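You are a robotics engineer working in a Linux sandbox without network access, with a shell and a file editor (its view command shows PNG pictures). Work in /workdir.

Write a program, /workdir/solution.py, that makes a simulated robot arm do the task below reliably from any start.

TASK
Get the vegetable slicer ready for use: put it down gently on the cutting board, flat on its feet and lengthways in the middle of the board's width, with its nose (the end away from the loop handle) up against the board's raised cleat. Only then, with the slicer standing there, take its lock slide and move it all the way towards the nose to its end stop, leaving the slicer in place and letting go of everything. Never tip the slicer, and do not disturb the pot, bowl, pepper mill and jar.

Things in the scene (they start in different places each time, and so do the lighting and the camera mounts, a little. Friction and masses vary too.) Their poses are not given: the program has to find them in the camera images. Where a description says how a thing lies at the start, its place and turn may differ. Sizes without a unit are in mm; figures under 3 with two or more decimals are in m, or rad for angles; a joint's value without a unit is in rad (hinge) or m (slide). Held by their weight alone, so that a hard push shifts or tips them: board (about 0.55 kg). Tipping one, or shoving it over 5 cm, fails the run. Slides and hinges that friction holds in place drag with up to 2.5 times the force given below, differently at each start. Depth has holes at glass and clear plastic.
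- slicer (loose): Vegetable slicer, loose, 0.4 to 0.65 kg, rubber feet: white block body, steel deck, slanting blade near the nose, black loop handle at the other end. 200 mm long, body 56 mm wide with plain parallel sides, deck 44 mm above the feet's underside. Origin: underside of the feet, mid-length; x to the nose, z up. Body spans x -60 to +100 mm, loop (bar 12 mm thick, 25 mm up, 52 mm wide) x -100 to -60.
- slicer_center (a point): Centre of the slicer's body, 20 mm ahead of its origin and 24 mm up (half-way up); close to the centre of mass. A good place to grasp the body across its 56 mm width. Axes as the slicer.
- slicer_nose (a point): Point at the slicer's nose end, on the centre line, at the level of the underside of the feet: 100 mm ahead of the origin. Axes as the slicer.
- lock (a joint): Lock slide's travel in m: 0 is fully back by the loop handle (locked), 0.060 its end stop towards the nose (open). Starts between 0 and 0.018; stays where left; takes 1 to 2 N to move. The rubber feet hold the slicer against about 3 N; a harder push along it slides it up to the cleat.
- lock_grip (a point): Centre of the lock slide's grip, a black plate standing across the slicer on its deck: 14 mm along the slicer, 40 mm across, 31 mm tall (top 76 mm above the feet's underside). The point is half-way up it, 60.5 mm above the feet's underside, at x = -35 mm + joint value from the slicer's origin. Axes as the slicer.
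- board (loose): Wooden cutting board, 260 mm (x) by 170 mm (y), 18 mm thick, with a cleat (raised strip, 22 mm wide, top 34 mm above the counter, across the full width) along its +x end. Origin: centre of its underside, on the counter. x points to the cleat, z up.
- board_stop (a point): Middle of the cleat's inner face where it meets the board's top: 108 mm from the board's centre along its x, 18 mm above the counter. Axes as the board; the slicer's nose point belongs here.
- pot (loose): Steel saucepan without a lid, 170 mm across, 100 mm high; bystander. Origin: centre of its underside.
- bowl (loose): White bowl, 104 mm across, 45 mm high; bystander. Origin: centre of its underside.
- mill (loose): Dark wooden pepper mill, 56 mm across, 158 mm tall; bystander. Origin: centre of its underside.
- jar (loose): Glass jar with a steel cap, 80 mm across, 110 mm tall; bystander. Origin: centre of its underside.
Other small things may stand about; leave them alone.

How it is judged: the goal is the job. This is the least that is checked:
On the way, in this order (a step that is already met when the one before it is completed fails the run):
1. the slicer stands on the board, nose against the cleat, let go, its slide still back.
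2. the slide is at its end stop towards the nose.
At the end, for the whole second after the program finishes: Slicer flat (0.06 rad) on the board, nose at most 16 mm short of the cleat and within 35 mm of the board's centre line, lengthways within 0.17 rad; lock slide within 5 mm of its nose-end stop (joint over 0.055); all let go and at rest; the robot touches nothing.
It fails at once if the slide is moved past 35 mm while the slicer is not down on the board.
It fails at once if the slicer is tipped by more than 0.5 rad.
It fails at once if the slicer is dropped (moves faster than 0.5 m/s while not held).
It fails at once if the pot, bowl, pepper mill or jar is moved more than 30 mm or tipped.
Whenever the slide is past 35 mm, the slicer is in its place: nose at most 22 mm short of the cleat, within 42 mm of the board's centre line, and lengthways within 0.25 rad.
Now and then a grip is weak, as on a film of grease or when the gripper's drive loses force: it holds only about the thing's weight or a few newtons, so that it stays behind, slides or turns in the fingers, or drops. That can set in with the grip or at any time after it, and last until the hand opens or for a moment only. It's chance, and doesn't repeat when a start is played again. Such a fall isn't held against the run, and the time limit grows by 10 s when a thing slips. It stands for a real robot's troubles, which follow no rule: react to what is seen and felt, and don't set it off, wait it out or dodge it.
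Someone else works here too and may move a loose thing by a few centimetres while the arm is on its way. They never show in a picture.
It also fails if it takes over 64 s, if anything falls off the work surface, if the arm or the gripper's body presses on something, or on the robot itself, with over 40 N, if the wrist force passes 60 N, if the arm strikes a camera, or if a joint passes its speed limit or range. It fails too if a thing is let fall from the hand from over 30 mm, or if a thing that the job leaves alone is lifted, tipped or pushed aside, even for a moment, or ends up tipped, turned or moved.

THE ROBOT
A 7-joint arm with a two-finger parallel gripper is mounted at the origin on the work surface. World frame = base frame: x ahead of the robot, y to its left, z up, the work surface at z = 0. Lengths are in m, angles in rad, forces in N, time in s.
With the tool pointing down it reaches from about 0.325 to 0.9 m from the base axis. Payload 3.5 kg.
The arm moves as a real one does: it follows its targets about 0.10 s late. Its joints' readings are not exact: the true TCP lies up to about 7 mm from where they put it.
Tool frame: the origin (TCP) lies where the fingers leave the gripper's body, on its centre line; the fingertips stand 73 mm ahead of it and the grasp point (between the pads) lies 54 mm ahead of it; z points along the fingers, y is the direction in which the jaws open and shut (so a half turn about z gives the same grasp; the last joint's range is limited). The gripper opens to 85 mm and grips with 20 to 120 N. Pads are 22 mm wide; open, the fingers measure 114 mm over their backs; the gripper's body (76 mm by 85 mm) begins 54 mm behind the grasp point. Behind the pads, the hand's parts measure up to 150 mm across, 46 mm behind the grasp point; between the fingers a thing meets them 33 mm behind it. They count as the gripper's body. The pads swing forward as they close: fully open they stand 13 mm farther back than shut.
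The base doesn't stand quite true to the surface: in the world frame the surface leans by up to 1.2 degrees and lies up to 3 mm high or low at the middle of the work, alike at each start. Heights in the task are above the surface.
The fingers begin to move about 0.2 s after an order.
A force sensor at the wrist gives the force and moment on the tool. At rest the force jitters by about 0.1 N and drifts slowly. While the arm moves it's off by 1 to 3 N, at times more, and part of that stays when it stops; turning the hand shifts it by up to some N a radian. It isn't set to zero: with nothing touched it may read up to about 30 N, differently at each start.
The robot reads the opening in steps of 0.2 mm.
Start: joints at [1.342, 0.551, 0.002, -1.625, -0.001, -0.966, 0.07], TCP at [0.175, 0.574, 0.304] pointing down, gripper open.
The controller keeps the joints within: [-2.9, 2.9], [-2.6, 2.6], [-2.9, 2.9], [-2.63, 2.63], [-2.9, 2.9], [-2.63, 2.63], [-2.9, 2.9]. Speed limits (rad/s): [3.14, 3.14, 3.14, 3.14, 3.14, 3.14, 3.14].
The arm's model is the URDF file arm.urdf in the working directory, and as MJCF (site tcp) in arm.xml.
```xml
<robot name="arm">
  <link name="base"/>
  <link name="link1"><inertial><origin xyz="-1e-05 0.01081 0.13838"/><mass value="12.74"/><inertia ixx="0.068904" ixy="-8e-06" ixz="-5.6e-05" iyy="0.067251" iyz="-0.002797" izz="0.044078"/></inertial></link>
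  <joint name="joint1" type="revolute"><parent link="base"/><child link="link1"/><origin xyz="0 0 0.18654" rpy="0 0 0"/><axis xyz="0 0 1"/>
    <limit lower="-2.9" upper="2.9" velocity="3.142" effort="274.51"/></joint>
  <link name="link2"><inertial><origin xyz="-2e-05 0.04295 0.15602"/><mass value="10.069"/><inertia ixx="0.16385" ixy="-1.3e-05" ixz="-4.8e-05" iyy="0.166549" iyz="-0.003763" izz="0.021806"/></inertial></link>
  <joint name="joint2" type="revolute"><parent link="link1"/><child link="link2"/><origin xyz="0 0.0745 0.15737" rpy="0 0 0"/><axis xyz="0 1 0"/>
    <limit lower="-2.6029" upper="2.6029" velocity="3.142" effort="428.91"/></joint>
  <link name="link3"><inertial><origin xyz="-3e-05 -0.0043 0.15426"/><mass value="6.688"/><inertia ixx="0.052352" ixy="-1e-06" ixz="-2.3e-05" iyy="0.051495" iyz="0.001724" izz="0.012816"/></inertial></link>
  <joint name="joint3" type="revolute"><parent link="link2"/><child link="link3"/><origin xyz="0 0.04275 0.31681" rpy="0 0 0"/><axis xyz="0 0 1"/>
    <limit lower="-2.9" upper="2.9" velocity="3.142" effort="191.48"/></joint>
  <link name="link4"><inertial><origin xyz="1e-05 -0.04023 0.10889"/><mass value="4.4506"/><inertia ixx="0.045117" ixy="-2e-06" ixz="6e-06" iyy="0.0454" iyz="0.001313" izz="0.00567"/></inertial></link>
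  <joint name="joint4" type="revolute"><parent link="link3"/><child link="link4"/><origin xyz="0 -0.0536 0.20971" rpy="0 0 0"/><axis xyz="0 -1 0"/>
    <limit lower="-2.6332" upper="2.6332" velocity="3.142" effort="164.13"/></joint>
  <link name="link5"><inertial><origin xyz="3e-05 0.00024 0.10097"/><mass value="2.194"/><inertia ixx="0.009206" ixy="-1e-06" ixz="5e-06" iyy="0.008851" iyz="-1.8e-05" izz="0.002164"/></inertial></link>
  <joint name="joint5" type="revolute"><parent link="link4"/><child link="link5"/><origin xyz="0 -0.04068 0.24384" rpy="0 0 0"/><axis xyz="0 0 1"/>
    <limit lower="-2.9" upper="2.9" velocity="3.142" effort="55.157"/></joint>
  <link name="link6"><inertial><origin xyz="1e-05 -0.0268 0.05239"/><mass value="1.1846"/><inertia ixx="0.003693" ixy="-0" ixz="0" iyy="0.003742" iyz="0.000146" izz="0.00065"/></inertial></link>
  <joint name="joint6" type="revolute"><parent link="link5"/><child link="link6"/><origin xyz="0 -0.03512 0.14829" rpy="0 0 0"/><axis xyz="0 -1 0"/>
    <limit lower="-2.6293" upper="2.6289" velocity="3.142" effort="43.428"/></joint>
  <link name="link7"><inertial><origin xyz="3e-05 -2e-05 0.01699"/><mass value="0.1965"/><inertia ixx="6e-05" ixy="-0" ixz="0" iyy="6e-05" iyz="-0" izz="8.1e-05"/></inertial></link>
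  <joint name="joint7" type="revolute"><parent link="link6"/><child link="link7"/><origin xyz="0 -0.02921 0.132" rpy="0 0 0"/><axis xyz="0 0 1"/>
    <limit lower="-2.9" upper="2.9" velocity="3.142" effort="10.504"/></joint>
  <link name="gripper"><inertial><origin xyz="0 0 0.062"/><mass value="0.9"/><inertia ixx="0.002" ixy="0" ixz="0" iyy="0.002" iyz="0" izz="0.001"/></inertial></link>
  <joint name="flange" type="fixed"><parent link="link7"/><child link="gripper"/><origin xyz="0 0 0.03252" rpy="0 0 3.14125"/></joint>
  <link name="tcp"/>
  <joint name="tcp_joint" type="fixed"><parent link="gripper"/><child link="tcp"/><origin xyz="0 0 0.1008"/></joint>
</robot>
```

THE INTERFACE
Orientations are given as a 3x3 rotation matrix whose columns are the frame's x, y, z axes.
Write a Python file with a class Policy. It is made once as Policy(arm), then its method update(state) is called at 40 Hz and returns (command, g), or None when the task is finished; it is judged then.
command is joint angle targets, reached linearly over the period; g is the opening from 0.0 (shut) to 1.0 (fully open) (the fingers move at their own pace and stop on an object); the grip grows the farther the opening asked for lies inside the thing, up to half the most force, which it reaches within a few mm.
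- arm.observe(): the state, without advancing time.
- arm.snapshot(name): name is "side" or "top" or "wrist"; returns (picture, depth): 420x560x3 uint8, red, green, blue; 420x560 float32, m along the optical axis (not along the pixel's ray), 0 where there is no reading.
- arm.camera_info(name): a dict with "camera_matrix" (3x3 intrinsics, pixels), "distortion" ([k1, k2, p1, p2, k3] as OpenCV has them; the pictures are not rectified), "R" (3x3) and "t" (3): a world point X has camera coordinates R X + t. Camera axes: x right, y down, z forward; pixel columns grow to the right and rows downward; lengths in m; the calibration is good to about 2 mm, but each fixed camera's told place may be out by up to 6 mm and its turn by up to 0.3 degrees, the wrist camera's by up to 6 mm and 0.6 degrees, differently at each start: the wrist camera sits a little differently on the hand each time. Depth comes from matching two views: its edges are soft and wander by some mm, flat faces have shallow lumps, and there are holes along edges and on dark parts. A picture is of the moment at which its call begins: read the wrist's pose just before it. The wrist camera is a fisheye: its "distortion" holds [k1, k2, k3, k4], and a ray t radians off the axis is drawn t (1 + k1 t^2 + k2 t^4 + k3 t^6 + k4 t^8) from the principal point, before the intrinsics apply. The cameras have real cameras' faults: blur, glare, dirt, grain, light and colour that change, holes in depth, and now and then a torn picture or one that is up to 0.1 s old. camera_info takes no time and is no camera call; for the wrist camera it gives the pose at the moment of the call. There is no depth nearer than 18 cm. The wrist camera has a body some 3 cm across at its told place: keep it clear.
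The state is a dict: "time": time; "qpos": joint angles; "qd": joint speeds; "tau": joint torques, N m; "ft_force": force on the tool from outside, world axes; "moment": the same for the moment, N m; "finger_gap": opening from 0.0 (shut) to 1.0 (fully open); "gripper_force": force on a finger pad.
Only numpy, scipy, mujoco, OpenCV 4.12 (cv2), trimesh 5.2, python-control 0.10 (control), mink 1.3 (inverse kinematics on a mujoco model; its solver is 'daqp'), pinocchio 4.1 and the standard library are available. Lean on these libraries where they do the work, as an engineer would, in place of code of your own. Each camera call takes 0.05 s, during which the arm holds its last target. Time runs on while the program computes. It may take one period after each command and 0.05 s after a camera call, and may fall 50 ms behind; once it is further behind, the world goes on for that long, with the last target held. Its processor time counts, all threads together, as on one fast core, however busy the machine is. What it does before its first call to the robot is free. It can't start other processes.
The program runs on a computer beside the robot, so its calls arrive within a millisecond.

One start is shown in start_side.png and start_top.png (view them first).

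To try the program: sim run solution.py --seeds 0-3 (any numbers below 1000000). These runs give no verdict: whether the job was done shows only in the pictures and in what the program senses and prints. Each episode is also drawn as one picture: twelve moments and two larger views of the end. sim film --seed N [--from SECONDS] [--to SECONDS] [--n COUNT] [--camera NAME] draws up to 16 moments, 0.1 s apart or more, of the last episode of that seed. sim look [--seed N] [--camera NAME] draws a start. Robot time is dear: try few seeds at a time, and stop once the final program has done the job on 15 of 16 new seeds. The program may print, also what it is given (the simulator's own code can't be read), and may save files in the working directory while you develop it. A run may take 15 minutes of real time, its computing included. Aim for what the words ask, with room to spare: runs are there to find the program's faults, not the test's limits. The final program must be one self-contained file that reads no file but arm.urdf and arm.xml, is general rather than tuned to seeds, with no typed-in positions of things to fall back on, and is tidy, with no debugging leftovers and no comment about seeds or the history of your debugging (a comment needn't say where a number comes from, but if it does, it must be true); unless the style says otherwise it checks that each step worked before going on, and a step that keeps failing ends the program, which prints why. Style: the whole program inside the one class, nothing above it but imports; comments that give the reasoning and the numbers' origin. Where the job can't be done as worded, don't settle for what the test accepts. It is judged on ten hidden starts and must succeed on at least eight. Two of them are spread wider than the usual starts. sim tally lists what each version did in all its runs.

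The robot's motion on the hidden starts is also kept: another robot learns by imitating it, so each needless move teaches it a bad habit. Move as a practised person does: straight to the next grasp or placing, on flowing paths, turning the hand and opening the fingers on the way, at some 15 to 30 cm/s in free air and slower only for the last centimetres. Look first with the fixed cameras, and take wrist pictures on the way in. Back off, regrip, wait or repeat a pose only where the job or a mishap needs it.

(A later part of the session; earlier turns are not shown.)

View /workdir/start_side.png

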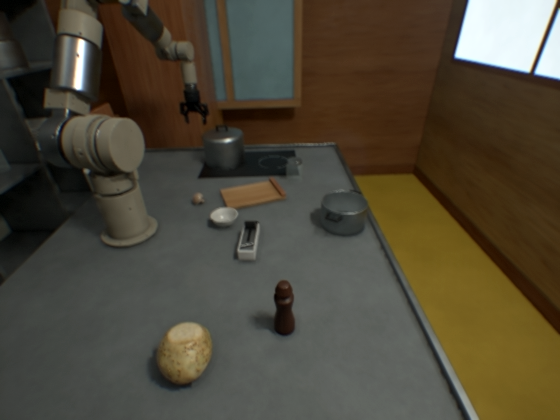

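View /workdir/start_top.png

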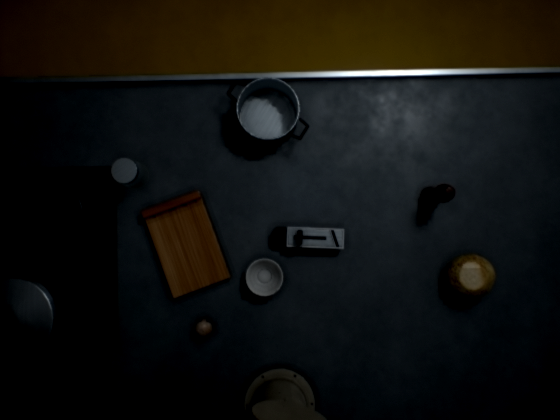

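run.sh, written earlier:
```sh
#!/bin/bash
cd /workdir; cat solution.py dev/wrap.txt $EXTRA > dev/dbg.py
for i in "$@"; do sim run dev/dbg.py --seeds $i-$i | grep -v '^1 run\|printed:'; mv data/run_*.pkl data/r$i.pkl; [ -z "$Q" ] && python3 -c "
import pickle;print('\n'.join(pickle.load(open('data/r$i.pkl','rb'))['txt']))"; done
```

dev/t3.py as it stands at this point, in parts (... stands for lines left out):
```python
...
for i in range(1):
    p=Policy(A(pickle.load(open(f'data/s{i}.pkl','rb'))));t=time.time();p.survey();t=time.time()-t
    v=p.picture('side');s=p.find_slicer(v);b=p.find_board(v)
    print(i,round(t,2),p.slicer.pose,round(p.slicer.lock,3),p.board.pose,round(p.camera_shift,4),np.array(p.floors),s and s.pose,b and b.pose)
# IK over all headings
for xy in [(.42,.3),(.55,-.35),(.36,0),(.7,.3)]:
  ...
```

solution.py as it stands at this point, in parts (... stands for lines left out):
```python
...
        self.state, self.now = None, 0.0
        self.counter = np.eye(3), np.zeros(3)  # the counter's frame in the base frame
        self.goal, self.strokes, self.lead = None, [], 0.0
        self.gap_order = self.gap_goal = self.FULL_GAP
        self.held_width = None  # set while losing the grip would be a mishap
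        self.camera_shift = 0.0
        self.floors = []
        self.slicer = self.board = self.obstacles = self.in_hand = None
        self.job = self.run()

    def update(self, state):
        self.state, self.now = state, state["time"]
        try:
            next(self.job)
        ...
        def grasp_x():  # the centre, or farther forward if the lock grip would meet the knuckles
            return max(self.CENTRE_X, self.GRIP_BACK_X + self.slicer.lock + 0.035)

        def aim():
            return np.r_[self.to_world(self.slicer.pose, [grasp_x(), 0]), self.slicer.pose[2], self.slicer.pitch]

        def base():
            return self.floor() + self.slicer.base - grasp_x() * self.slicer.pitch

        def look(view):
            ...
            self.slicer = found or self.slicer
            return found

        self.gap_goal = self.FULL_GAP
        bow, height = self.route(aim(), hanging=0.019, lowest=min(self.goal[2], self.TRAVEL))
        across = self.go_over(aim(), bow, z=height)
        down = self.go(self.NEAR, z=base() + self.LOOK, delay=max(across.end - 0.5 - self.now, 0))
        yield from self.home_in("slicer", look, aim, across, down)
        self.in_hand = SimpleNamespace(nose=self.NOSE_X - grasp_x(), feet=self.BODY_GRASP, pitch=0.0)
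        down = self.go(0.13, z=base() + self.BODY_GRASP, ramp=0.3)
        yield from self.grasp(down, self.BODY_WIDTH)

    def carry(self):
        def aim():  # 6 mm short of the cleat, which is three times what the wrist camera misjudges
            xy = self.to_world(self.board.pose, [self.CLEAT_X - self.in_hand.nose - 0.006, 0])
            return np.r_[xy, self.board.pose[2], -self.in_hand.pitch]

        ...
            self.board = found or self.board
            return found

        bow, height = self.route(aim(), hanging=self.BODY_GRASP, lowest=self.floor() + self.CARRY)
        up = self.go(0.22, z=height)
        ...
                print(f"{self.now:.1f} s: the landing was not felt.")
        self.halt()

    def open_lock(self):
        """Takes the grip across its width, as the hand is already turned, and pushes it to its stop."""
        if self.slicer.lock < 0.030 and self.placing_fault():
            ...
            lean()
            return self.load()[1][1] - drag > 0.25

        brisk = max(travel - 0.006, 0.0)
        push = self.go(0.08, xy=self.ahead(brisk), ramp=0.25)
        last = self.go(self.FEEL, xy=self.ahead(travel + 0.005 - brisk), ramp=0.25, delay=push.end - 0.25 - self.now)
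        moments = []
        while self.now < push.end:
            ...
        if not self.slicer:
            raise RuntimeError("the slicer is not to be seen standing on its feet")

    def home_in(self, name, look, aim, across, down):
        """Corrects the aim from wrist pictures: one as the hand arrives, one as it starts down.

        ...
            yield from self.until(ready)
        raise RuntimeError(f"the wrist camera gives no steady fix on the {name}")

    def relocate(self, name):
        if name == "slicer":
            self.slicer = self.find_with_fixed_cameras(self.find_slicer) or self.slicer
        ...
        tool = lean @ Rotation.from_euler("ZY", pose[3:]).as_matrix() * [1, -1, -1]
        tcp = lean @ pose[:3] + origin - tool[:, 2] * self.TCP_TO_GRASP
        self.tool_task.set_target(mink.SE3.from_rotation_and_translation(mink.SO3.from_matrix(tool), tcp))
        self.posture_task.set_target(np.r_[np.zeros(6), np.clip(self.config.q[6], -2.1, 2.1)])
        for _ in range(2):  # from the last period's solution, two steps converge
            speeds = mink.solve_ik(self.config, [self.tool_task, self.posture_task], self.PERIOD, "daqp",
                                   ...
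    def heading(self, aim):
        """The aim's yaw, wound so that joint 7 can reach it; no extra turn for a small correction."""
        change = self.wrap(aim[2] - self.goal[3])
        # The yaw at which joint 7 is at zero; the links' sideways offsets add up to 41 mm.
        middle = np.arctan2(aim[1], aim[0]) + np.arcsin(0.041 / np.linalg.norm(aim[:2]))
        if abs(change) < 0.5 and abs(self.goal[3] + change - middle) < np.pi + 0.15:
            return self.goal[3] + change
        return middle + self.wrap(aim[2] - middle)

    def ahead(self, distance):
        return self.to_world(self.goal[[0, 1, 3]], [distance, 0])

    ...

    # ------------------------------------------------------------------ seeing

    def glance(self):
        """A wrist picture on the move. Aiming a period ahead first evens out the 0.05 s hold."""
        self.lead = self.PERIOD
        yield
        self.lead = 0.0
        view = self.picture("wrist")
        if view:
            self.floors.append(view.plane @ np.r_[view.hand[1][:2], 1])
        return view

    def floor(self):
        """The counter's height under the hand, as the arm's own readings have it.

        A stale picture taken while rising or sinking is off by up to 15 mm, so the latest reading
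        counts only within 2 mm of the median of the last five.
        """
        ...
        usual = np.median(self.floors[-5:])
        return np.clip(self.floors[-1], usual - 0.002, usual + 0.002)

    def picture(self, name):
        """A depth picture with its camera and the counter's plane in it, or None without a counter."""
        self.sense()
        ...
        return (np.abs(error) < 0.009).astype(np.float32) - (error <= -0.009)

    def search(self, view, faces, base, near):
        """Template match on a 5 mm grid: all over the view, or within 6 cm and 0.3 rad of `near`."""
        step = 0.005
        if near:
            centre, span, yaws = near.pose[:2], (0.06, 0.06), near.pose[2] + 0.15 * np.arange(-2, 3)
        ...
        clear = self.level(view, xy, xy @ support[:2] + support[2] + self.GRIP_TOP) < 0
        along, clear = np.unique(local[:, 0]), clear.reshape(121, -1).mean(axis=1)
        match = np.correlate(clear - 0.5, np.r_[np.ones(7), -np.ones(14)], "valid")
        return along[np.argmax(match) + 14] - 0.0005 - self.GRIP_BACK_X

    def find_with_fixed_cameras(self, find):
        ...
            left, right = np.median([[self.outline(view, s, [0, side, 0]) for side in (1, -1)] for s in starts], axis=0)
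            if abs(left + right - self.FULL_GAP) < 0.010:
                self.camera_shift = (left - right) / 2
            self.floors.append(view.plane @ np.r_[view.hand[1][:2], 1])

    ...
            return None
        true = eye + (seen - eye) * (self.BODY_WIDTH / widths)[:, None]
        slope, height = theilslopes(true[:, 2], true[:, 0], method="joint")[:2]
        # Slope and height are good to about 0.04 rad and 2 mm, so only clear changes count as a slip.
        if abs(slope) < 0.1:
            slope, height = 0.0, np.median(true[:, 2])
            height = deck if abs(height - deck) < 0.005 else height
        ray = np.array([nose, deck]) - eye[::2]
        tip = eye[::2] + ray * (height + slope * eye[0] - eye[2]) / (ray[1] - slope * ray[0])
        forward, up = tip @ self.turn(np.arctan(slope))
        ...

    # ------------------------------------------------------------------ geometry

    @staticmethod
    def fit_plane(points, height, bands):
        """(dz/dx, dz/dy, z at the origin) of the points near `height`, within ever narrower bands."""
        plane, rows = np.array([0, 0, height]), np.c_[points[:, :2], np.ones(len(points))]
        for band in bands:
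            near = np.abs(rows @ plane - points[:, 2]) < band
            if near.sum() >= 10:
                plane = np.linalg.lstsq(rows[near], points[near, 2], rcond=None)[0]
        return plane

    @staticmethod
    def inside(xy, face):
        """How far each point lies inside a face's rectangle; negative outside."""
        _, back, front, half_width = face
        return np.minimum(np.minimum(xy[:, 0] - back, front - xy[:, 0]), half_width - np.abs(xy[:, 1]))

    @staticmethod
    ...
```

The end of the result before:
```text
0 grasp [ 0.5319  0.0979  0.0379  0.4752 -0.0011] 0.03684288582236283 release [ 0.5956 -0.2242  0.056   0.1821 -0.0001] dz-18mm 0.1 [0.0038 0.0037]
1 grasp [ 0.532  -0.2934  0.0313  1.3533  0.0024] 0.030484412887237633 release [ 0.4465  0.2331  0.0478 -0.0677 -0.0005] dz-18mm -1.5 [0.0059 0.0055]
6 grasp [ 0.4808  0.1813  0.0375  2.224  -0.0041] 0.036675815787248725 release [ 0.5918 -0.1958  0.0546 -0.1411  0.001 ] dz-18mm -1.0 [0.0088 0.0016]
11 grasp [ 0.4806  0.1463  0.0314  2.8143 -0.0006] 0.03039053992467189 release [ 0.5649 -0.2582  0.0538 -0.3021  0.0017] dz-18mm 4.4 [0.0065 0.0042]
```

```bash
cd /workdir; cat > dev/replay.py <<'E'
import sys,pickle,numpy as np
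sys.path.insert(0,'.')
from solution import Policy
np.set_printoptions(precision=4,suppress=True,linewidth=200)
class A:
    def observe(s): return s.p[1]
    def camera_info(s,n): return s.p[2]
    def snapshot(s,n): return s.p[3:]
def views(i):
    d=pickle.load(open(f'data/r{i}.pkl','rb'));a=A();p=Policy(a);p.counter=d['surface']
    for a.p in d['pics']:
        yield p,a.p,p.picture(a.p[0])
if __name__=='__main__':
  for i in sys.argv[1:]:
    for p,pic,v in views(i):
        if pic[0]=='wrist':
            h=p.hand_pose();print(i,round(pic[1]['time'],2),h,'slope',v.plane[:2]@p.turn(h[3]),'floor',round(v.plane@np.r_[h[:2],1],4))
E
python3 dev/replay.py 0 1 6 11
```

```text
0 2.58 [ 0.5149  0.1368  0.2258  0.5153 -0.0019] slope [-0.0013  0.0035] floor 0.0038
0 3.1 [ 0.5324  0.0944  0.1465  0.4733 -0.0014] slope [-0.0008  0.004 ] floor 0.0038
0 6.42 [ 0.5719 -0.1444  0.15    0.2483 -0.0001] slope [-0.002   0.0042] floor 0.004
0 6.78 [ 0.5783 -0.2216  0.149   0.1774  0.0012] slope [-0.0023  0.004 ] floor 0.004
0 10.57 [ 0.5969 -0.2252  0.1584  0.183  -0.0065] slope [-0.0018  0.0045] floor 0.0041
0 14.68 [ 0.6062 -0.2263  0.164   0.1812 -0.0052] slope [-0.002   0.0046] floor 0.0041
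1 0.6 [0.1756 0.5748 0.2439 1.2747 0.0159] slope [-0.0049 -0.0037] floor -0.001
1 4.15 [ 0.5114 -0.2222  0.2189  1.3613  0.0019] slope [-0.009   0.0012] floor 0.0004
1 4.7 [ 0.5317 -0.2918  0.1468  1.3516 -0.0047] slope [-0.0081  0.0012] floor -0.004
1 8.68 [ 0.4482  0.193   0.1501  0.0781 -0.0047] slope [-0.0035 -0.0015] floor -0.0002
1 9.1 [ 0.4384  0.2485  0.1417 -0.0969 -0.0039] slope [-0.0022 -0.0009] floor -0.0002
1 9.53 [ 0.4391  0.2383  0.1328 -0.0848 -0.0008] slope [-0.0023 -0.0015] floor -0.0001
1 12.62 [ 0.4476  0.2332  0.1485 -0.0681 -0.0069] slope [-0.0018 -0.0008] floor -0.0003
1 16.0 [ 0.4581  0.2326  0.147  -0.0699 -0.0058] slope [-0.0017 -0.0011] floor -0.0002
6 0.3 [0.1763 0.5738 0.2461 1.2748 0.0129] slope [-0.0015  0.0016] floor 0.0049
6 2.27 [0.444  0.2242 0.2232 2.0966 0.0023] slope [-0.005   0.0034] floor 0.0032
6 2.77 [ 0.4805  0.181   0.1566  2.223  -0.0039] slope [-0.0043  0.0034] floor 0.0033
6 6.53 [ 0.5752 -0.1442  0.1543  0.1453 -0.0011] slope [-0.007   0.0029] floor 0.0025
6 6.95 [ 0.5823 -0.1929  0.1459 -0.141   0.0013] slope [-0.0079  0.0025] floor 0.0006
6 9.93 [ 0.5943 -0.1958  0.1504 -0.1399 -0.0085] slope [-0.0071  0.002 ] floor 0.0024
6 13.3 [ 0.6044 -0.1979  0.1504 -0.1433 -0.0072] slope [-0.0071  0.002 ] floor 0.0023
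11 0.49 [0.1758 0.5744 0.244  1.2747 0.0148] slope [-0.0016 -0.0144] floor -0.0032
11 2.54 [0.4383 0.1959 0.2228 2.619  0.0037] slope [-0.0065 -0.0087] floor -0.005
11 3.12 [ 0.4974  0.1314  0.1456  2.8591 -0.005 ] slope [-0.0042 -0.0064] floor -0.0134
11 3.54 [ 0.4837  0.1455  0.1283  2.827  -0.0065] slope [-0.0054 -0.0075] floor -0.0032
11 7.87 [ 0.5572 -0.2164  0.1471 -0.0463  0.0003] slope [-0.0038 -0.0125] floor -0.0029
11 8.29 [ 0.5622 -0.2566  0.1379 -0.3044  0.0022] slope [-0.0031 -0.0125] floor -0.0029
11 10.49 [ 0.5677 -0.2589  0.1453 -0.3016 -0.0081] slope [-0.0023 -0.0125] floor -0.0029
11 13.52 [ 0.5727 -0.2625  0.145  -0.302  -0.0072] slope [-0.0032 -0.012 ] floor -0.0029
```

```bash
cd /workdir; cat > dev/ih.py <<'E'
from replay import *
import solution
o=solution.theilslopes
def ts(y,x,**k):
    r=o(y,x,**k);print('   ',(y*1e3).round(1),'slope',round(r[0],3),'lsq',np.polyfit(x,y,1)[0].round(3));return r
solution.theilslopes=ts
for i in sys.argv[1:]:
    for p,pic,v in views(i):
        if pic[0]=='wrist' and pic[1]['gripper_force']>0: print(i,pic[1]['time'],p.find_in_hand(v))
E
python3 dev/ih.py 0 1 6 11; python3 dev/plot.py 11 3.5 8
```

View /workdir/dev/plot.png

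```text
    [10.2 11.  12.6  9.4 12.6 10.2 11.8 11.8 11.  12.6] slope 0.03 lsq 0.027
0 6.425 namespace(nose=np.float64(0.08), feet=np.float64(0.033), pitch=np.float64(-0.0))
    [10.2 10.2 12.6 10.2 12.6 10.2  9.4 11.  12.6 11. ] slope 0.0 lsq 0.014
0 6.775 namespace(nose=np.float64(0.0804), feet=np.float64(0.033), pitch=np.float64(-0.0))
    [18.5 14.9 15.6 15.6 14.9 17.8 16.3 15.6 16.3 15.6] slope 0.0 lsq -0.01
1 8.675 namespace(nose=np.float64(0.0816), feet=np.float64(0.033), pitch=np.float64(-0.0))
    [17.1 16.3 15.6 15.6 15.6 15.6 16.3 15.6 17.1 15.6] slope 0.0 lsq -0.006
1 9.1 namespace(nose=np.float64(0.082), feet=np.float64(0.033), pitch=np.float64(-0.0))
    [16.3 14.9 14.9 14.9 16.3 16.3 15.6 14.9 16.3 15.6] slope 0.0 lsq 0.008
1 9.525 namespace(nose=np.float64(0.0816), feet=np.float64(0.033), pitch=np.float64(-0.0))
    [13.4 11.8 12.6 13.4 11.  11.8 12.6 11.8 11.  11. ] slope -0.042 lsq -0.036
6 6.525 namespace(nose=np.float64(0.082), feet=np.float64(0.033), pitch=np.float64(-0.0))
    [12.6 13.4 13.4 11.8 11.8 11.  11.8 11.  11.  11. ] slope -0.042 lsq -0.049
6 6.95 namespace(nose=np.float64(0.082), feet=np.float64(0.033), pitch=np.float64(-0.0))
    [6.8 6.8 8.5 8.5 6.8 8.5 7.7 7.7 7.7 7.7] slope 0.0 lsq 0.01
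11 7.8667 namespace(nose=np.float64(0.0808), feet=np.float64(0.033), pitch=np.float64(-0.0))
    [ 6.8  6.   6.8  7.7  8.5 10.2  6.8  8.5  8.5  7.7] slope 0.038 lsq 0.038
11 8.2917 namespace(nose=np.float64(0.0808), feet=np.float64(0.033), pitch=np.float64(-0.0))
```

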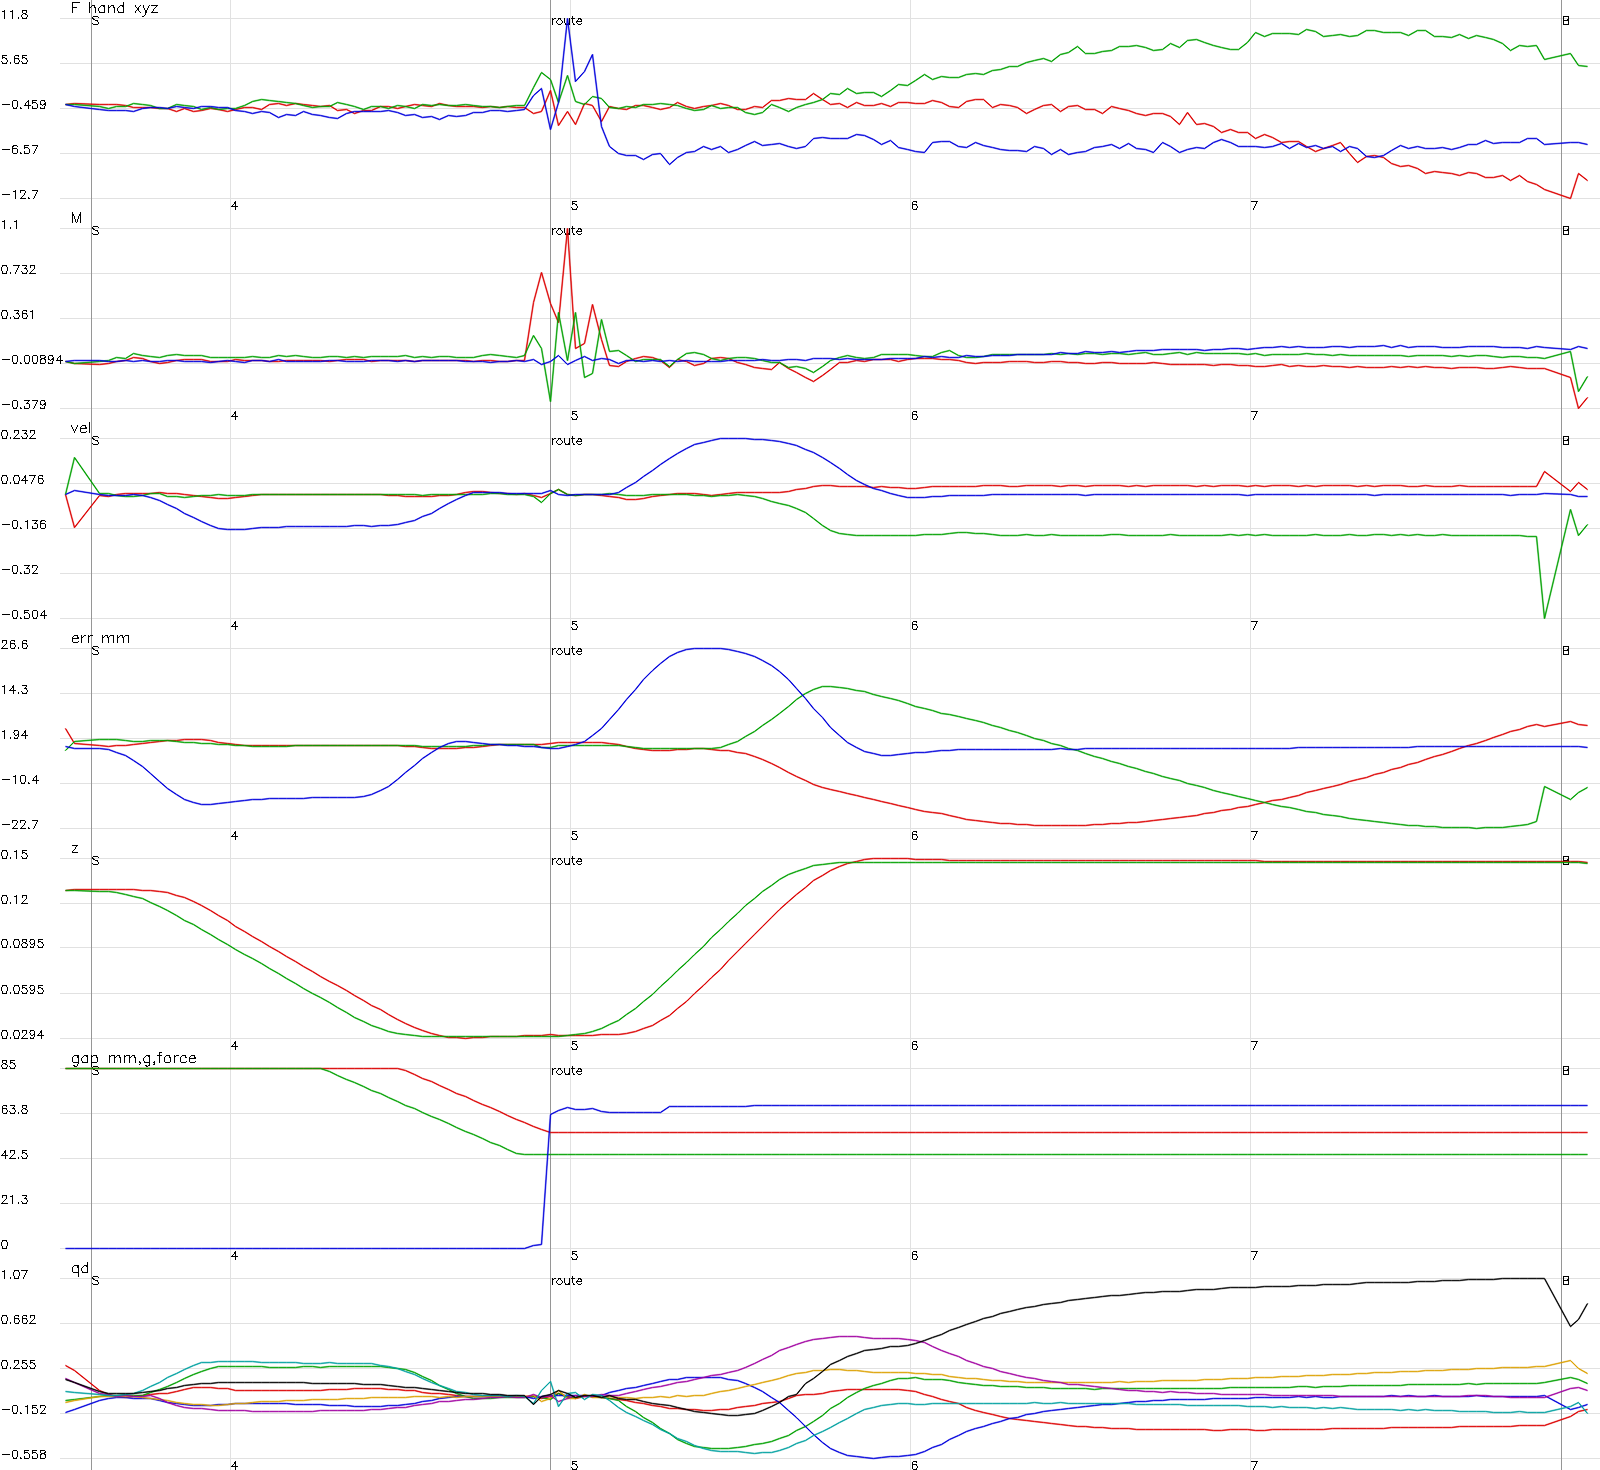

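```bash
cd /workdir; cat > dev/ed.py <<'E'
class Ed:
    def __init__(s): s.s=open('solution.py').read()
    def rep(s,a,b):
        assert s.s.count(a)==1,(s.s.count(a),a)
        s.s=s.s.replace(a,b)
    def between(s,a,b,new):
        i=s.s.index(a);j=s.s.index(b,i);s.s=s.s[:i]+new+s.s[j:]
    def save(s): open('solution.py','w').write(s.s)
E
python3 - <<'E'
import sys;sys.path.insert(0,'dev')
from ed import Ed
e=Ed()
e.rep("self.floors = []\n","self.floor = 0.0  # the counter's height under the hand, as the arm's own readings have it\n")
e.s=e.s.replace("self.floor()","self.floor")
e.between("    def glance(self):","    def picture(self",'''    def glance(self):
        """A wrist picture on the move. Aiming a period ahead first evens out the 0.05 s hold."""
        self.lead = self.PERIOD
        yield
        self.lead = 0.0
        sunk = self.target(self.now - self.LAG - 0.1)[2] - self.target(self.now - self.LAG)[2]
        view = self.picture("wrist")
        if view:
            # The picture may be up to 0.1 s old, so it only bounds the counter's height.
            seen = view.plane @ np.r_[view.hand[1][:2], 1]
            self.floor = np.clip(self.floor, *sorted((seen, seen + sunk)))
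        return view

''')
e.rep("self.floors.append(view.plane @ np.r_[view.hand[1][:2], 1])","self.floor = view.plane @ np.r_[view.hand[1][:2], 1]")
e.between("        self.gap_goal = self.FULL_GAP\n        bow","    def carry",'''        self.gap_goal = self.FULL_GAP
        bow, height = self.route(aim(), hanging=0.019, lowest=min(self.goal[2], self.TRAVEL))
        across = self.go_over(aim(), bow, z=height)
        yield from self.home_in("slicer", look, aim, across, base() + self.LOOK)
        self.in_hand = SimpleNamespace(nose=self.NOSE_X - grasp_x(), feet=self.BODY_GRASP, pitch=0.0)
        down = self.go(self.NEAR, z=base() + self.BODY_GRASP)
        yield from self.grasp(down, self.BODY_WIDTH)

''')
e.rep('''        def aim():
            return np.r_[self.to_world(self.slicer.pose, [grasp_x(), 0]), self.slicer.pose[2], self.slicer.pitch]
''','''        def aim():  # the hand pitches with a slicer that has fallen with one end on something
            pitch = self.slicer.pitch if abs(self.slicer.pitch) > 0.03 else 0.0
            return np.r_[self.to_world(self.slicer.pose, [grasp_x(), 0]), self.slicer.pose[2], pitch]
''')
e.rep("# 6 mm short of the cleat, which is three times what the wrist camera misjudges","# 5 mm short of the cleat, over twice what the wrist camera misjudges")
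e.rep("self.in_hand.nose - 0.006","self.in_hand.nose - 0.005")
e.between("        down = self.go(self.NEAR, z=self.floor + self.CARRY - 0.015","    def open_lock",'''        yield from self.home_in("board", look, aim, across, self.floor + self.CARRY - 0.015)

    def set_down(self):
        """Lowers the slicer to just above the board, feels forward for the cleat, then down."""
        def landed():  # most of the slicer's 4 to 6.4 N of weight has left the hand
            return self.load()[0][2] - carrying[2] > 3.5

        def touched():
            # The bare board gives way at about 1.5 N, within the force reading's error, but 0.19 m
            # below the sensor that is 0.28 N m, well clear of the moment reading's 0.05 N m.
            return self.load()[1][1] - moment[1] > 0.15 or landed()

        # At 5 mm above the board the nose still meets the 16 mm cleat. The last centimetre to there
        # is a slower stroke of its own, in case the slicer has slipped lower.
        standing = self.floor + self.BOARD_TOP + self.in_hand.feet
        past_cleat = self.ahead(0.010)
        down = self.go(self.NEAR, z=standing + 0.015)
        low = self.go(0.04, z=standing + 0.005, ramp=0.25, delay=down.end - 0.35 - self.now)
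        yield from self.until(down.end - 0.25)
        carrying = self.load()[0]
        yield from self.until(low.end - 0.05, landed)
        for _ in range(3):
            if landed():  # too soon: rubber feet on the board would drag it along
                self.halt()
                yield from self.until(self.go(0.03, z=self.goal[2] + 0.004, ramp=0.15).end)
            forward = self.go(self.FEEL, xy=past_cleat, ramp=0.1)
            yield from self.until(self.now + 0.15, landed)
            moment = self.load()[1]
            yield from self.until(forward.end + self.LAG, touched)
            if not landed():
                break
        self.halt()
        down = self.go(self.FEEL, z=standing - 0.012, ramp=0.1)
        if not (yield from self.until(down.end + self.LAG, landed)):
            print(f"{self.now:.1f} s: the landing was not felt.")
        self.halt()

''')
e.rep("brisk = max(travel - 0.006, 0.0)","brisk = max(travel - 0.005, 0.0)")
e.rep("travel + 0.005 - brisk","travel + 0.006 - brisk")
e.rep("+ 14] - 0.0005 -","+ 14] - 0.001 -")
e.between("    def home_in(","    def relocate",'''    def home_in(self, name, look, aim, across, looking_height):
        """Curves the stroke `across` downwards and corrects the aim from a wrist picture on the way.

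        The picture is taken as late as there is depth, in case the thing has been moved, and when
        the hand goes straight down, so that a stale one misleads only in height. A correction of
        up to 2 cm blends into the descent; after a larger one the hand looks again first.
        """
        early = min(0.2 + max(self.goal[2] - looking_height, 0.0) / self.NEAR, 0.6)
        down = self.go(self.NEAR, z=looking_height - 0.035, delay=max(across.end - early - self.now, 0.0))
        ready = max(across.end + 0.025, down.end - down.ramp - 0.075)
        for count in range(8):
            yield from self.until(ready)
            view = yield from self.glance()
            if view and look(view):
                fix = self.go_over(aim(), ramp=0.25)
                if np.linalg.norm(fix.delta[:2]) < 0.02 and np.abs(fix.delta[3:]).max() < 0.15:
                    return
                ready = fix.end
            elif count:  # not merely a torn picture, then
                self.relocate(name)
                ready = self.go_over(aim()).end
            ready = max(ready, self.go(self.NEAR, z=looking_height + 0.005, ramp=0.25).end + 0.05)
        raise RuntimeError(f"the wrist camera gives no steady fix on the {name}")

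''')
e.rep("np.clip(self.config.q[6], -2.1, 2.1)","np.clip(self.square_yaw(pose) - pose[3], -2.1, 2.1)")
e.rep('''        # The yaw at which joint 7 is at zero; the links' sideways offsets add up to 41 mm.
        middle = np.arctan2(aim[1], aim[0]) + np.arcsin(0.041 / np.linalg.norm(aim[:2]))
''','''        middle = self.square_yaw(aim)
''')
e.rep('''    def ahead(self''','''    @staticmethod
    def square_yaw(place):
        """The hand's yaw at `place` with joint 7 at zero; the links' sideways offsets add up to 41 mm."""
        return np.arctan2(place[1], place[0]) + np.arcsin(0.041 / np.linalg.norm(place[:2]))

    def ahead(self''')
e.between("        # Slope and height are good","        ray = np.array([nose",'''        if abs(slope) < 0.08:  # the slope is good to only 0.04 rad, the height to about 1 mm
            slope, height = 0.0, np.median(true[:, 2])
''')
e.rep('''"""Template match on a 5 mm grid: all over the view, or within 6 cm and 0.3 rad of `near`."""
        step = 0.005''','''"""Coarse template match: all over the view, or within 6 cm and 0.3 rad of `near`."""
        step = 0.005 if near else 0.007''')
e.save()
E
sed -i "s/np.round(s.floors\[-1:\],4)/round(s.floor,4)/g; s/h=s.hand_pose(); /s.state=st; h=s.hand_pose(); /" dev/wrap.txt; sed -i 's/np.array(p.floors)/round(p.floor,4)/; s/range(1)/range(12)/' dev/t3.py; python3 dev/t3.py; dev/run.sh 11 2 3 4 5 8; python3 dev/plot.py 11
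```

View /workdir/dev/plot.png

```text
0 0.29 [0.515 0.094 0.463] 0.016 [ 0.571 -0.222  0.18 ] -0.0022 0.0034 [0.512 0.082 0.503] [ 0.569 -0.228  0.177]
1 0.33 [ 0.529 -0.293  1.367] -0.004 [ 0.416  0.25  -0.066] 0.0034 -0.0007 [ 0.533 -0.313  1.357] [ 0.423  0.226 -0.071]
2 0.31 [0.434 0.274 0.684] 0.011 [ 0.556 -0.168  5.927] -0.0009 -0.0046 [0.438 0.268 0.687] [ 0.556 -0.168  5.927]
3 0.27 [ 0.437 -0.18   5.135] -0.001 [0.545 0.234 6.013] -0.0009 0.0061 [ 0.457 -0.22   2.004] [0.55  0.236 6.008]
4 0.23 [0.515 0.31  5.746] 0.011 [ 0.535 -0.246  6.015] -0.0015 -0.0004 [0.514 0.295 5.729] [ 0.537 -0.252  6.012]
5 0.24 [ 0.493 -0.28   4.691] 0.021 [0.498 0.182 5.918] -0.0028 -0.0021 [ 0.491 -0.294  4.711] [0.494 0.172 5.919]
6 0.22 [0.488 0.167 2.199] 0.002 [ 0.567 -0.187  6.147] -0.0029 0.0048 [0.494 0.16  2.246] [ 0.568 -0.189  6.158]
7 0.27 [ 0.529 -0.243  2.715] 0.007 [0.469 0.275 0.25 ] 0.0007 0.0024 [ 0.523 -0.247  2.67 ] [0.464 0.27  0.268]
8 0.21 [0.47  0.14  5.753] 0.006 [ 0.559 -0.165  6.169] 0.0018 0.0058 [0.469 0.132 5.752] [ 0.558 -0.169  6.171]
9 0.28 [ 0.529 -0.145  0.356] 0.009 [0.483 0.303 0.337] -0.0033 -0.0006 [ 0.521 -0.152  0.33 ] [0.473 0.295 0.355]
10 0.22 [0.509 0.273 0.271] 0.018 [ 0.481 -0.314  0.271] 0.003 -0.0016 [0.512 0.269 0.303] [ 0.485 -0.311  0.275]
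11 0.35 [0.488 0.144 2.786] 0.015 [ 0.545 -0.245  5.976] -0.0024 -0.0034 [0.495 0.138 2.853] [ 0.554 -0.252  5.987]
(0.42, 0.3) [ 0.375  0.712  0.404 -2.202 -0.802 -0.366 -2.378] [-0. -0. -0. -0.  0.] [0.489 0.118 0.383 0.318 0.738 0.221 0.866]
(0.42, 0.3) [ 0.969  0.953 -0.459 -1.791  0.736 -0.567  2.493] [-0. -0. -0.  0.  0.] [0.185 0.266 0.377 0.187 0.599 0.195 0.834]
(0.55, -0.35) [-0.872  0.841  0.539 -1.82  -0.658 -0.663 -2.591] [-0.  0. -0. -0.  0.] [0.829 0.345 0.419 0.746 0.612 0.46  1.057]
(0.55, -0.35) [-0.262  1.097 -0.495 -1.401  0.639 -0.803  2.661] [-0. -0. -0.  0.  0.] [0.728 0.546 0.538 0.812 0.64  0.539 0.964]
(0.36, 0) [ 0.174  0.754 -0.176 -2.486 -0.908  0.158 -2.264] [ 0.  0.  0. -0. -0.] [0.545 0.287 0.4   0.534 0.981 0.328 0.947]
(0.36, 0) [ 0.229  0.781 -0.243 -2.219  0.87  -0.229  2.271] [-0. -0. -0.  0.  0.] [0.461 0.241 0.444 0.406 0.599 0.302 0.97 ]
(0.7, 0.3) [ 0.143  0.972  0.558 -1.445 -0.597 -0.889 -2.734] [-0.  0. -0. -0.  0.] [0.484 0.229 0.457 0.262 0.491 0.251 0.888]
(0.7, 0.3) [ 0.641  1.211 -0.471 -1.046  0.536 -0.987  2.817] [-0. -0. -0.  0.  0.] [0.277 0.359 0.44  0.474 0.507 0.252 0.836]
seed 11: ran (14.53 s, 0.23 s of it while the program computed)
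  peaks (forces smoothed over 0.04 s; joint_speed as a share of its limit): {'wrist_N': 19.63, 'joint_speed': 0.44}
    Done: nose 0 mm from the cleat, 1 mm off the centre line, 0.00 rad askew, slide at 60 mm.
seed 11 drawn, picture: /workdir/pics/film_17_11.png
 0.10 S pose=[0.4883 0.1438 2.7856] base=0.001 pitch=-0.0 tilt=0.0 lock=0.015 fl 0.0 wide
 0.10 B pose=[ 0.5448 -0.2448  5.9764] fl 0.0
 0.33 route [0. 0.] 0.22 shift -0.0022
 2.85 S pose=[0.4998 0.1403 2.8092] base=0.0005 pitch=-0.0012 tilt=0.0053 lock=0.011 fl -0.0032 
 3.95 route [0. 0.] 0.147 shift -0.0022
 7.30 H nose=0.0808 feet=0.0326 pitch=-0.0
 7.30 B pose=[ 0.5436 -0.2515  5.9813] fl -0.0028
 8.80 halt left [2.5 0.  0. ]
 9.18 halt left [  0.    0.  -12.9]
10.18 B pose=[ 0.5454 -0.2521  5.9834] fl -0.0029
10.18 S pose=[ 0.5533 -0.2566 -0.3012] base=0.0183 pitch=-0.0038 tilt=0.0116 lock=0.011 fl -0.0029 
10.18 seat [0.     0.0021 0.0014]
10.18 seat [0.     0.0021 0.0014]
12.32 halt left [4.2 0.  0. ]
13.18 B pose=[ 0.5463 -0.2541  5.9824] fl -0.0029
13.18 S pose=[ 0.5544 -0.2585 -0.2969] base=0.0184 pitch=-0.0033 tilt=0.0033 lock=0.06 fl -0.0029 
seed 2: ran (14.28 s, 0.26 s of it while the program computed)
  peaks (forces smoothed over 0.04 s; joint_speed as a share of its limit): {'wrist_N': 19.0, 'joint_speed': 0.17}; upsets: ['slicer was moved 19 mm at 2.0 s']
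    Done: nose 0 mm from the cleat, 1 mm off the centre line, 0.00 rad askew, slide at 60 mm.
seed 2 drawn, picture: /workdir/pics/film_18_2.png
 0.10 S pose=[0.4344 0.2741 0.6841] base=0.0005 pitch=-0.0 tilt=0.0 lock=0.011 fl 0.0 wide
 0.10 B None fl 0.0
 0.10 B pose=[ 0.5561 -0.1678  5.9259] fl 0.0
 0.31 route [0. 0.] 0.218 shift -0.001
 2.38 S pose=[0.4492 0.2591 0.682 ] base=0.0002 pitch=-0.0042 tilt=0.005 lock=0.012 fl -0.0049 
 3.01 S pose=[0.4494 0.2591 0.6833] base=0.0003 pitch=-0.0032 tilt=0.0114 lock=0.012 fl -0.0049 
 4.36 route [0. 0.] 0.145 shift -0.001
 7.01 H nose=0.0804 feet=0.0322 pitch=-0.0
 7.01 B pose=[ 0.544  -0.1715  5.9187] fl -0.0044
 8.48 halt left [ 2.9 -0.  -0. ]
 8.83 halt left [  0.    0.  -13.3]
 9.83 B pose=[ 0.5452 -0.1718  5.9141] fl -0.0044
 9.83 S pose=[ 0.5526 -0.1766 -0.3648] base=0.0184 pitch=-0.0027 tilt=0.0043 lock=0.012 fl -0.0044 
 9.83 seat [0.     0.0013 0.0044]
 9.83 seat [0.     0.0013 0.0044]
12.03 halt left [3.3 0.  0. ]
12.88 B pose=[ 0.5453 -0.1729  5.9173] fl -0.0044
12.88 S pose=[ 0.5528 -0.1776 -0.363 ] base=0.0184 pitch=-0.0067 tilt=0.01 lock=0.06 fl -0.0044 
seed 3: ran (19.36 s, 0.48 s of it while the program computed)
  peaks (forces smoothed over 0.04 s; joint_speed as a share of its limit): {'wrist_N': 18.78, 'joint_speed': 0.25}; upsets: ['slicer was moved 25 mm at 2.9 s']
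    6.5 s, placing the slicer: it slipped out of the fingers.
    7.4 s, placing the slicer: the slicer is not flat on the board.
    Done: nose 0 mm from the cleat, 1 mm off the centre line, 0.00 rad askew, slide at 60 mm.
seed 3 drawn, picture: /workdir/pics/film_19_3.png
 0.10 S pose=[ 0.4367 -0.1803  5.1345] base=0.0011 pitch=-0.0 tilt=0.0 lock=-0.001 fl 0.0 wide
 0.10 B pose=[0.545  0.2343 6.0134] fl 0.0
 0.44 route [0. 0.] 0.217 shift -0.0012
 4.02 S pose=[ 0.4215 -0.161   5.1411] base=0.0004 pitch=-0.0012 tilt=0.0026 lock=0.004 fl 0.0058 
 4.64 S pose=[ 0.4214 -0.1599  5.1392] base=0.0003 pitch=-0.0044 tilt=0.0046 lock=0.002 fl 0.0034 
 6.02 route [-0.  0.] 0.153 shift -0.0012
 6.47 halt left [-312.9  293.3   22.6]
 7.37 B pose=[0.5429 0.2261 5.984 ] fl 0.0034
 7.37 S None fl 0.0034 
 7.37 S pose=[ 0.4205 -0.1598  5.1377] base=0.0004 pitch=-0.0008 tilt=0.0024 lock=0.002 fl 0.0034 wide
 7.37 seat [0.045  0.4797 0.8464]
 7.37 route [-0. -0.] 0.151 shift -0.0012
 8.28 S pose=[ 0.4205 -0.1596  5.136 ] base=0.0004 pitch=0.0001 tilt=0.0004 lock=0.004 fl 0.0034 
 9.38 route [-0.  0.] 0.153 shift -0.0012
11.88 H nose=0.0804 feet=0.0322 pitch=-0.0
11.88 B pose=[0.547  0.2336 6.0092] fl 0.0052
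13.35 halt left [2.9 0.  0. ]
13.70 halt left [  0.    0.  -13.3]
14.70 B pose=[0.5488 0.234  6.008 ] fl 0.0052
14.70 S pose=[ 0.5561  0.231  -0.2747] base=0.0184 pitch=-0.0033 tilt=0.0036 lock=0.004 fl 0.0052 
14.70 seat [0.0001 0.0009 0.0005]
14.70 seat [0.0001 0.0009 0.0005]
17.12 halt left [ 2.2 -0.   0. ]
17.98 B pose=[0.5492 0.2341 6.0066] fl 0.0052
17.98 S pose=[ 0.5575  0.2305 -0.2729] base=0.0183 pitch=-0.0042 tilt=0.0043 lock=0.06 fl 0.0052 
seed 4: ran (13.87 s, 0.22 s of it while the program computed)
  peaks (forces smoothed over 0.04 s; joint_speed as a share of its limit): {'wrist_N': 18.88, 'joint_speed': 0.2}
    Done: nose 0 mm from the cleat, 0 mm off the centre line, 0.00 rad askew, slide at 60 mm.
seed 4 drawn, picture: /workdir/pics/film_20_4.png
 0.10 S pose=[0.5151 0.3098 5.7462] base=0.0003 pitch=-0.0 tilt=0.0 lock=0.011 fl 0.0 wide
 0.10 B pose=[ 0.5348 -0.2459  6.0146] fl 0.0
 0.32 route [0. 0.] 0.219 shift -0.0016
 2.57 S pose=[0.5216 0.3031 5.748 ] base=0.0001 pitch=-0.0053 tilt=0.0055 lock=0.011 fl 0.0006 
 3.67 route [0. 0.] 0.151 shift -0.0016
 6.64 H nose=0.08 feet=0.0322 pitch=-0.0
 6.64 B pose=[ 0.5355 -0.2512  6.022 ] fl 0.0015
 8.17 halt left [ 2.1 -0.  -0. ]
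 8.54 halt left [  0.    0.  -12.9]
 9.54 B pose=[ 0.5364 -0.2517  6.0232] fl 0.0015
 9.54 S pose=[ 0.5455 -0.254  -0.2586] base=0.018 pitch=-0.0073 tilt=0.0079 lock=0.01 fl 0.0015 
 9.54 seat [0.     0.0002 0.0014]
 9.54 seat [0.     0.0002 0.0014]
11.67 halt left [ 4.8 -0.   0. ]
12.52 B pose=[ 0.5364 -0.2519  6.0253] fl 0.0015
12.52 S pose=[ 0.5459 -0.2542 -0.2576] base=0.0183 pitch=-0.0052 tilt=0.0085 lock=0.06 fl 0.0015 
seed 5: ran (15.42 s, 0.29 s of it while the program computed)
  peaks (forces smoothed over 0.04 s; joint_speed as a share of its limit): {'wrist_N': 18.58, 'joint_speed': 0.24}
    Done: nose 0 mm from the cleat, 0 mm off the centre line, 0.00 rad askew, slide at 60 mm.
seed 5 drawn, picture: /workdir/pics/film_21_5.png
 0.10 S pose=[ 0.4926 -0.28    4.6912] base=0.0021 pitch=-0.0 tilt=0.0 lock=0.021 fl 0.0 wide
 0.10 B pose=[0.4977 0.1821 5.9175] fl 0.0
 0.35 route [0. 0.] 0.221 shift -0.0027
 4.40 S pose=[ 0.4889 -0.2923  4.705 ] base=0.0 pitch=-0.01 tilt=0.0102 lock=0.019 fl -0.0014 
 5.50 route [-0.  0.] 0.149 shift -0.0027
 8.25 H nose=0.08 feet=0.0322 pitch=-0.0
 8.25 B pose=[0.5003 0.1773 5.9096] fl -0.0014
 9.72 halt left [2.9 0.  0. ]
10.12 halt left [  0.    0.  -12.5]
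11.12 B pose=[0.5017 0.177  5.905 ] fl -0.0018
11.12 S pose=[ 0.5105  0.1732 -0.3837] base=0.0181 pitch=-0.0038 tilt=0.0044 lock=0.018 fl -0.0018 
11.12 seat [0.     0.0008 0.0055]
11.12 seat [0.     0.0008 0.0055]
13.18 halt left [4.1 0.  0. ]
14.03 B pose=[0.502  0.1771 5.9035] fl -0.0018
14.03 S pose=[ 0.5104  0.1734 -0.3791] base=0.0181 pitch=-0.0047 tilt=0.0058 lock=0.06 fl -0.0018 
seed 8: ran (13.68 s, 0.31 s of it while the program computed)
  peaks (forces smoothed over 0.04 s; joint_speed as a share of its limit): {'wrist_N': 16.95, 'joint_speed': 0.27}; upsets: ['slicer was moved 16 mm at 2.6 s']
    Done: nose 0 mm from the cleat, 0 mm off the centre line, 0.01 rad askew, slide at 59 mm.
seed 8 drawn, picture: /workdir/pics/film_22_8.png
 0.10 S pose=[0.4696 0.1401 5.7527] base=0.0021 pitch=-0.0 tilt=0.0 lock=0.006 fl 0.0 wide
 0.10 B pose=[ 0.559  -0.165   6.1686] fl 0.0
 0.41 route [0. 0.] 0.217 shift 0.0013
 2.96 S pose=[0.479  0.153  5.7452] base=0.0004 pitch=0.0021 tilt=0.0039 lock=0.008 fl 0.0057 
 4.06 route [0. 0.] 0.156 shift 0.0013
 6.21 H nose=0.0788 feet=0.0334 pitch=-0.0
 6.21 B pose=[ 0.5546 -0.1659  6.1719] fl 0.0057
 7.76 halt left [ 1.7 -0.  -0. ]
 8.18 halt left [  0.    0.  -12.1]
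 9.18 B pose=[ 0.5565 -0.1663  6.1748] fl 0.0051
 9.18 S pose=[ 0.5652 -0.1684 -0.1068] base=0.0182 pitch=-0.0029 tilt=0.0093 lock=0.009 fl 0.0051 
 9.18 seat [0.     0.001  0.0016]
 9.18 seat [0.     0.001  0.0016]
11.48 halt left [2.7 0.  0. ]
12.33 B pose=[ 0.5584 -0.1679  6.1719] fl 0.0051
12.33 S pose=[ 0.568  -0.1699 -0.1051] base=0.0183 pitch=-0.0041 tilt=0.0042 lock=0.059 fl 0.0051
```

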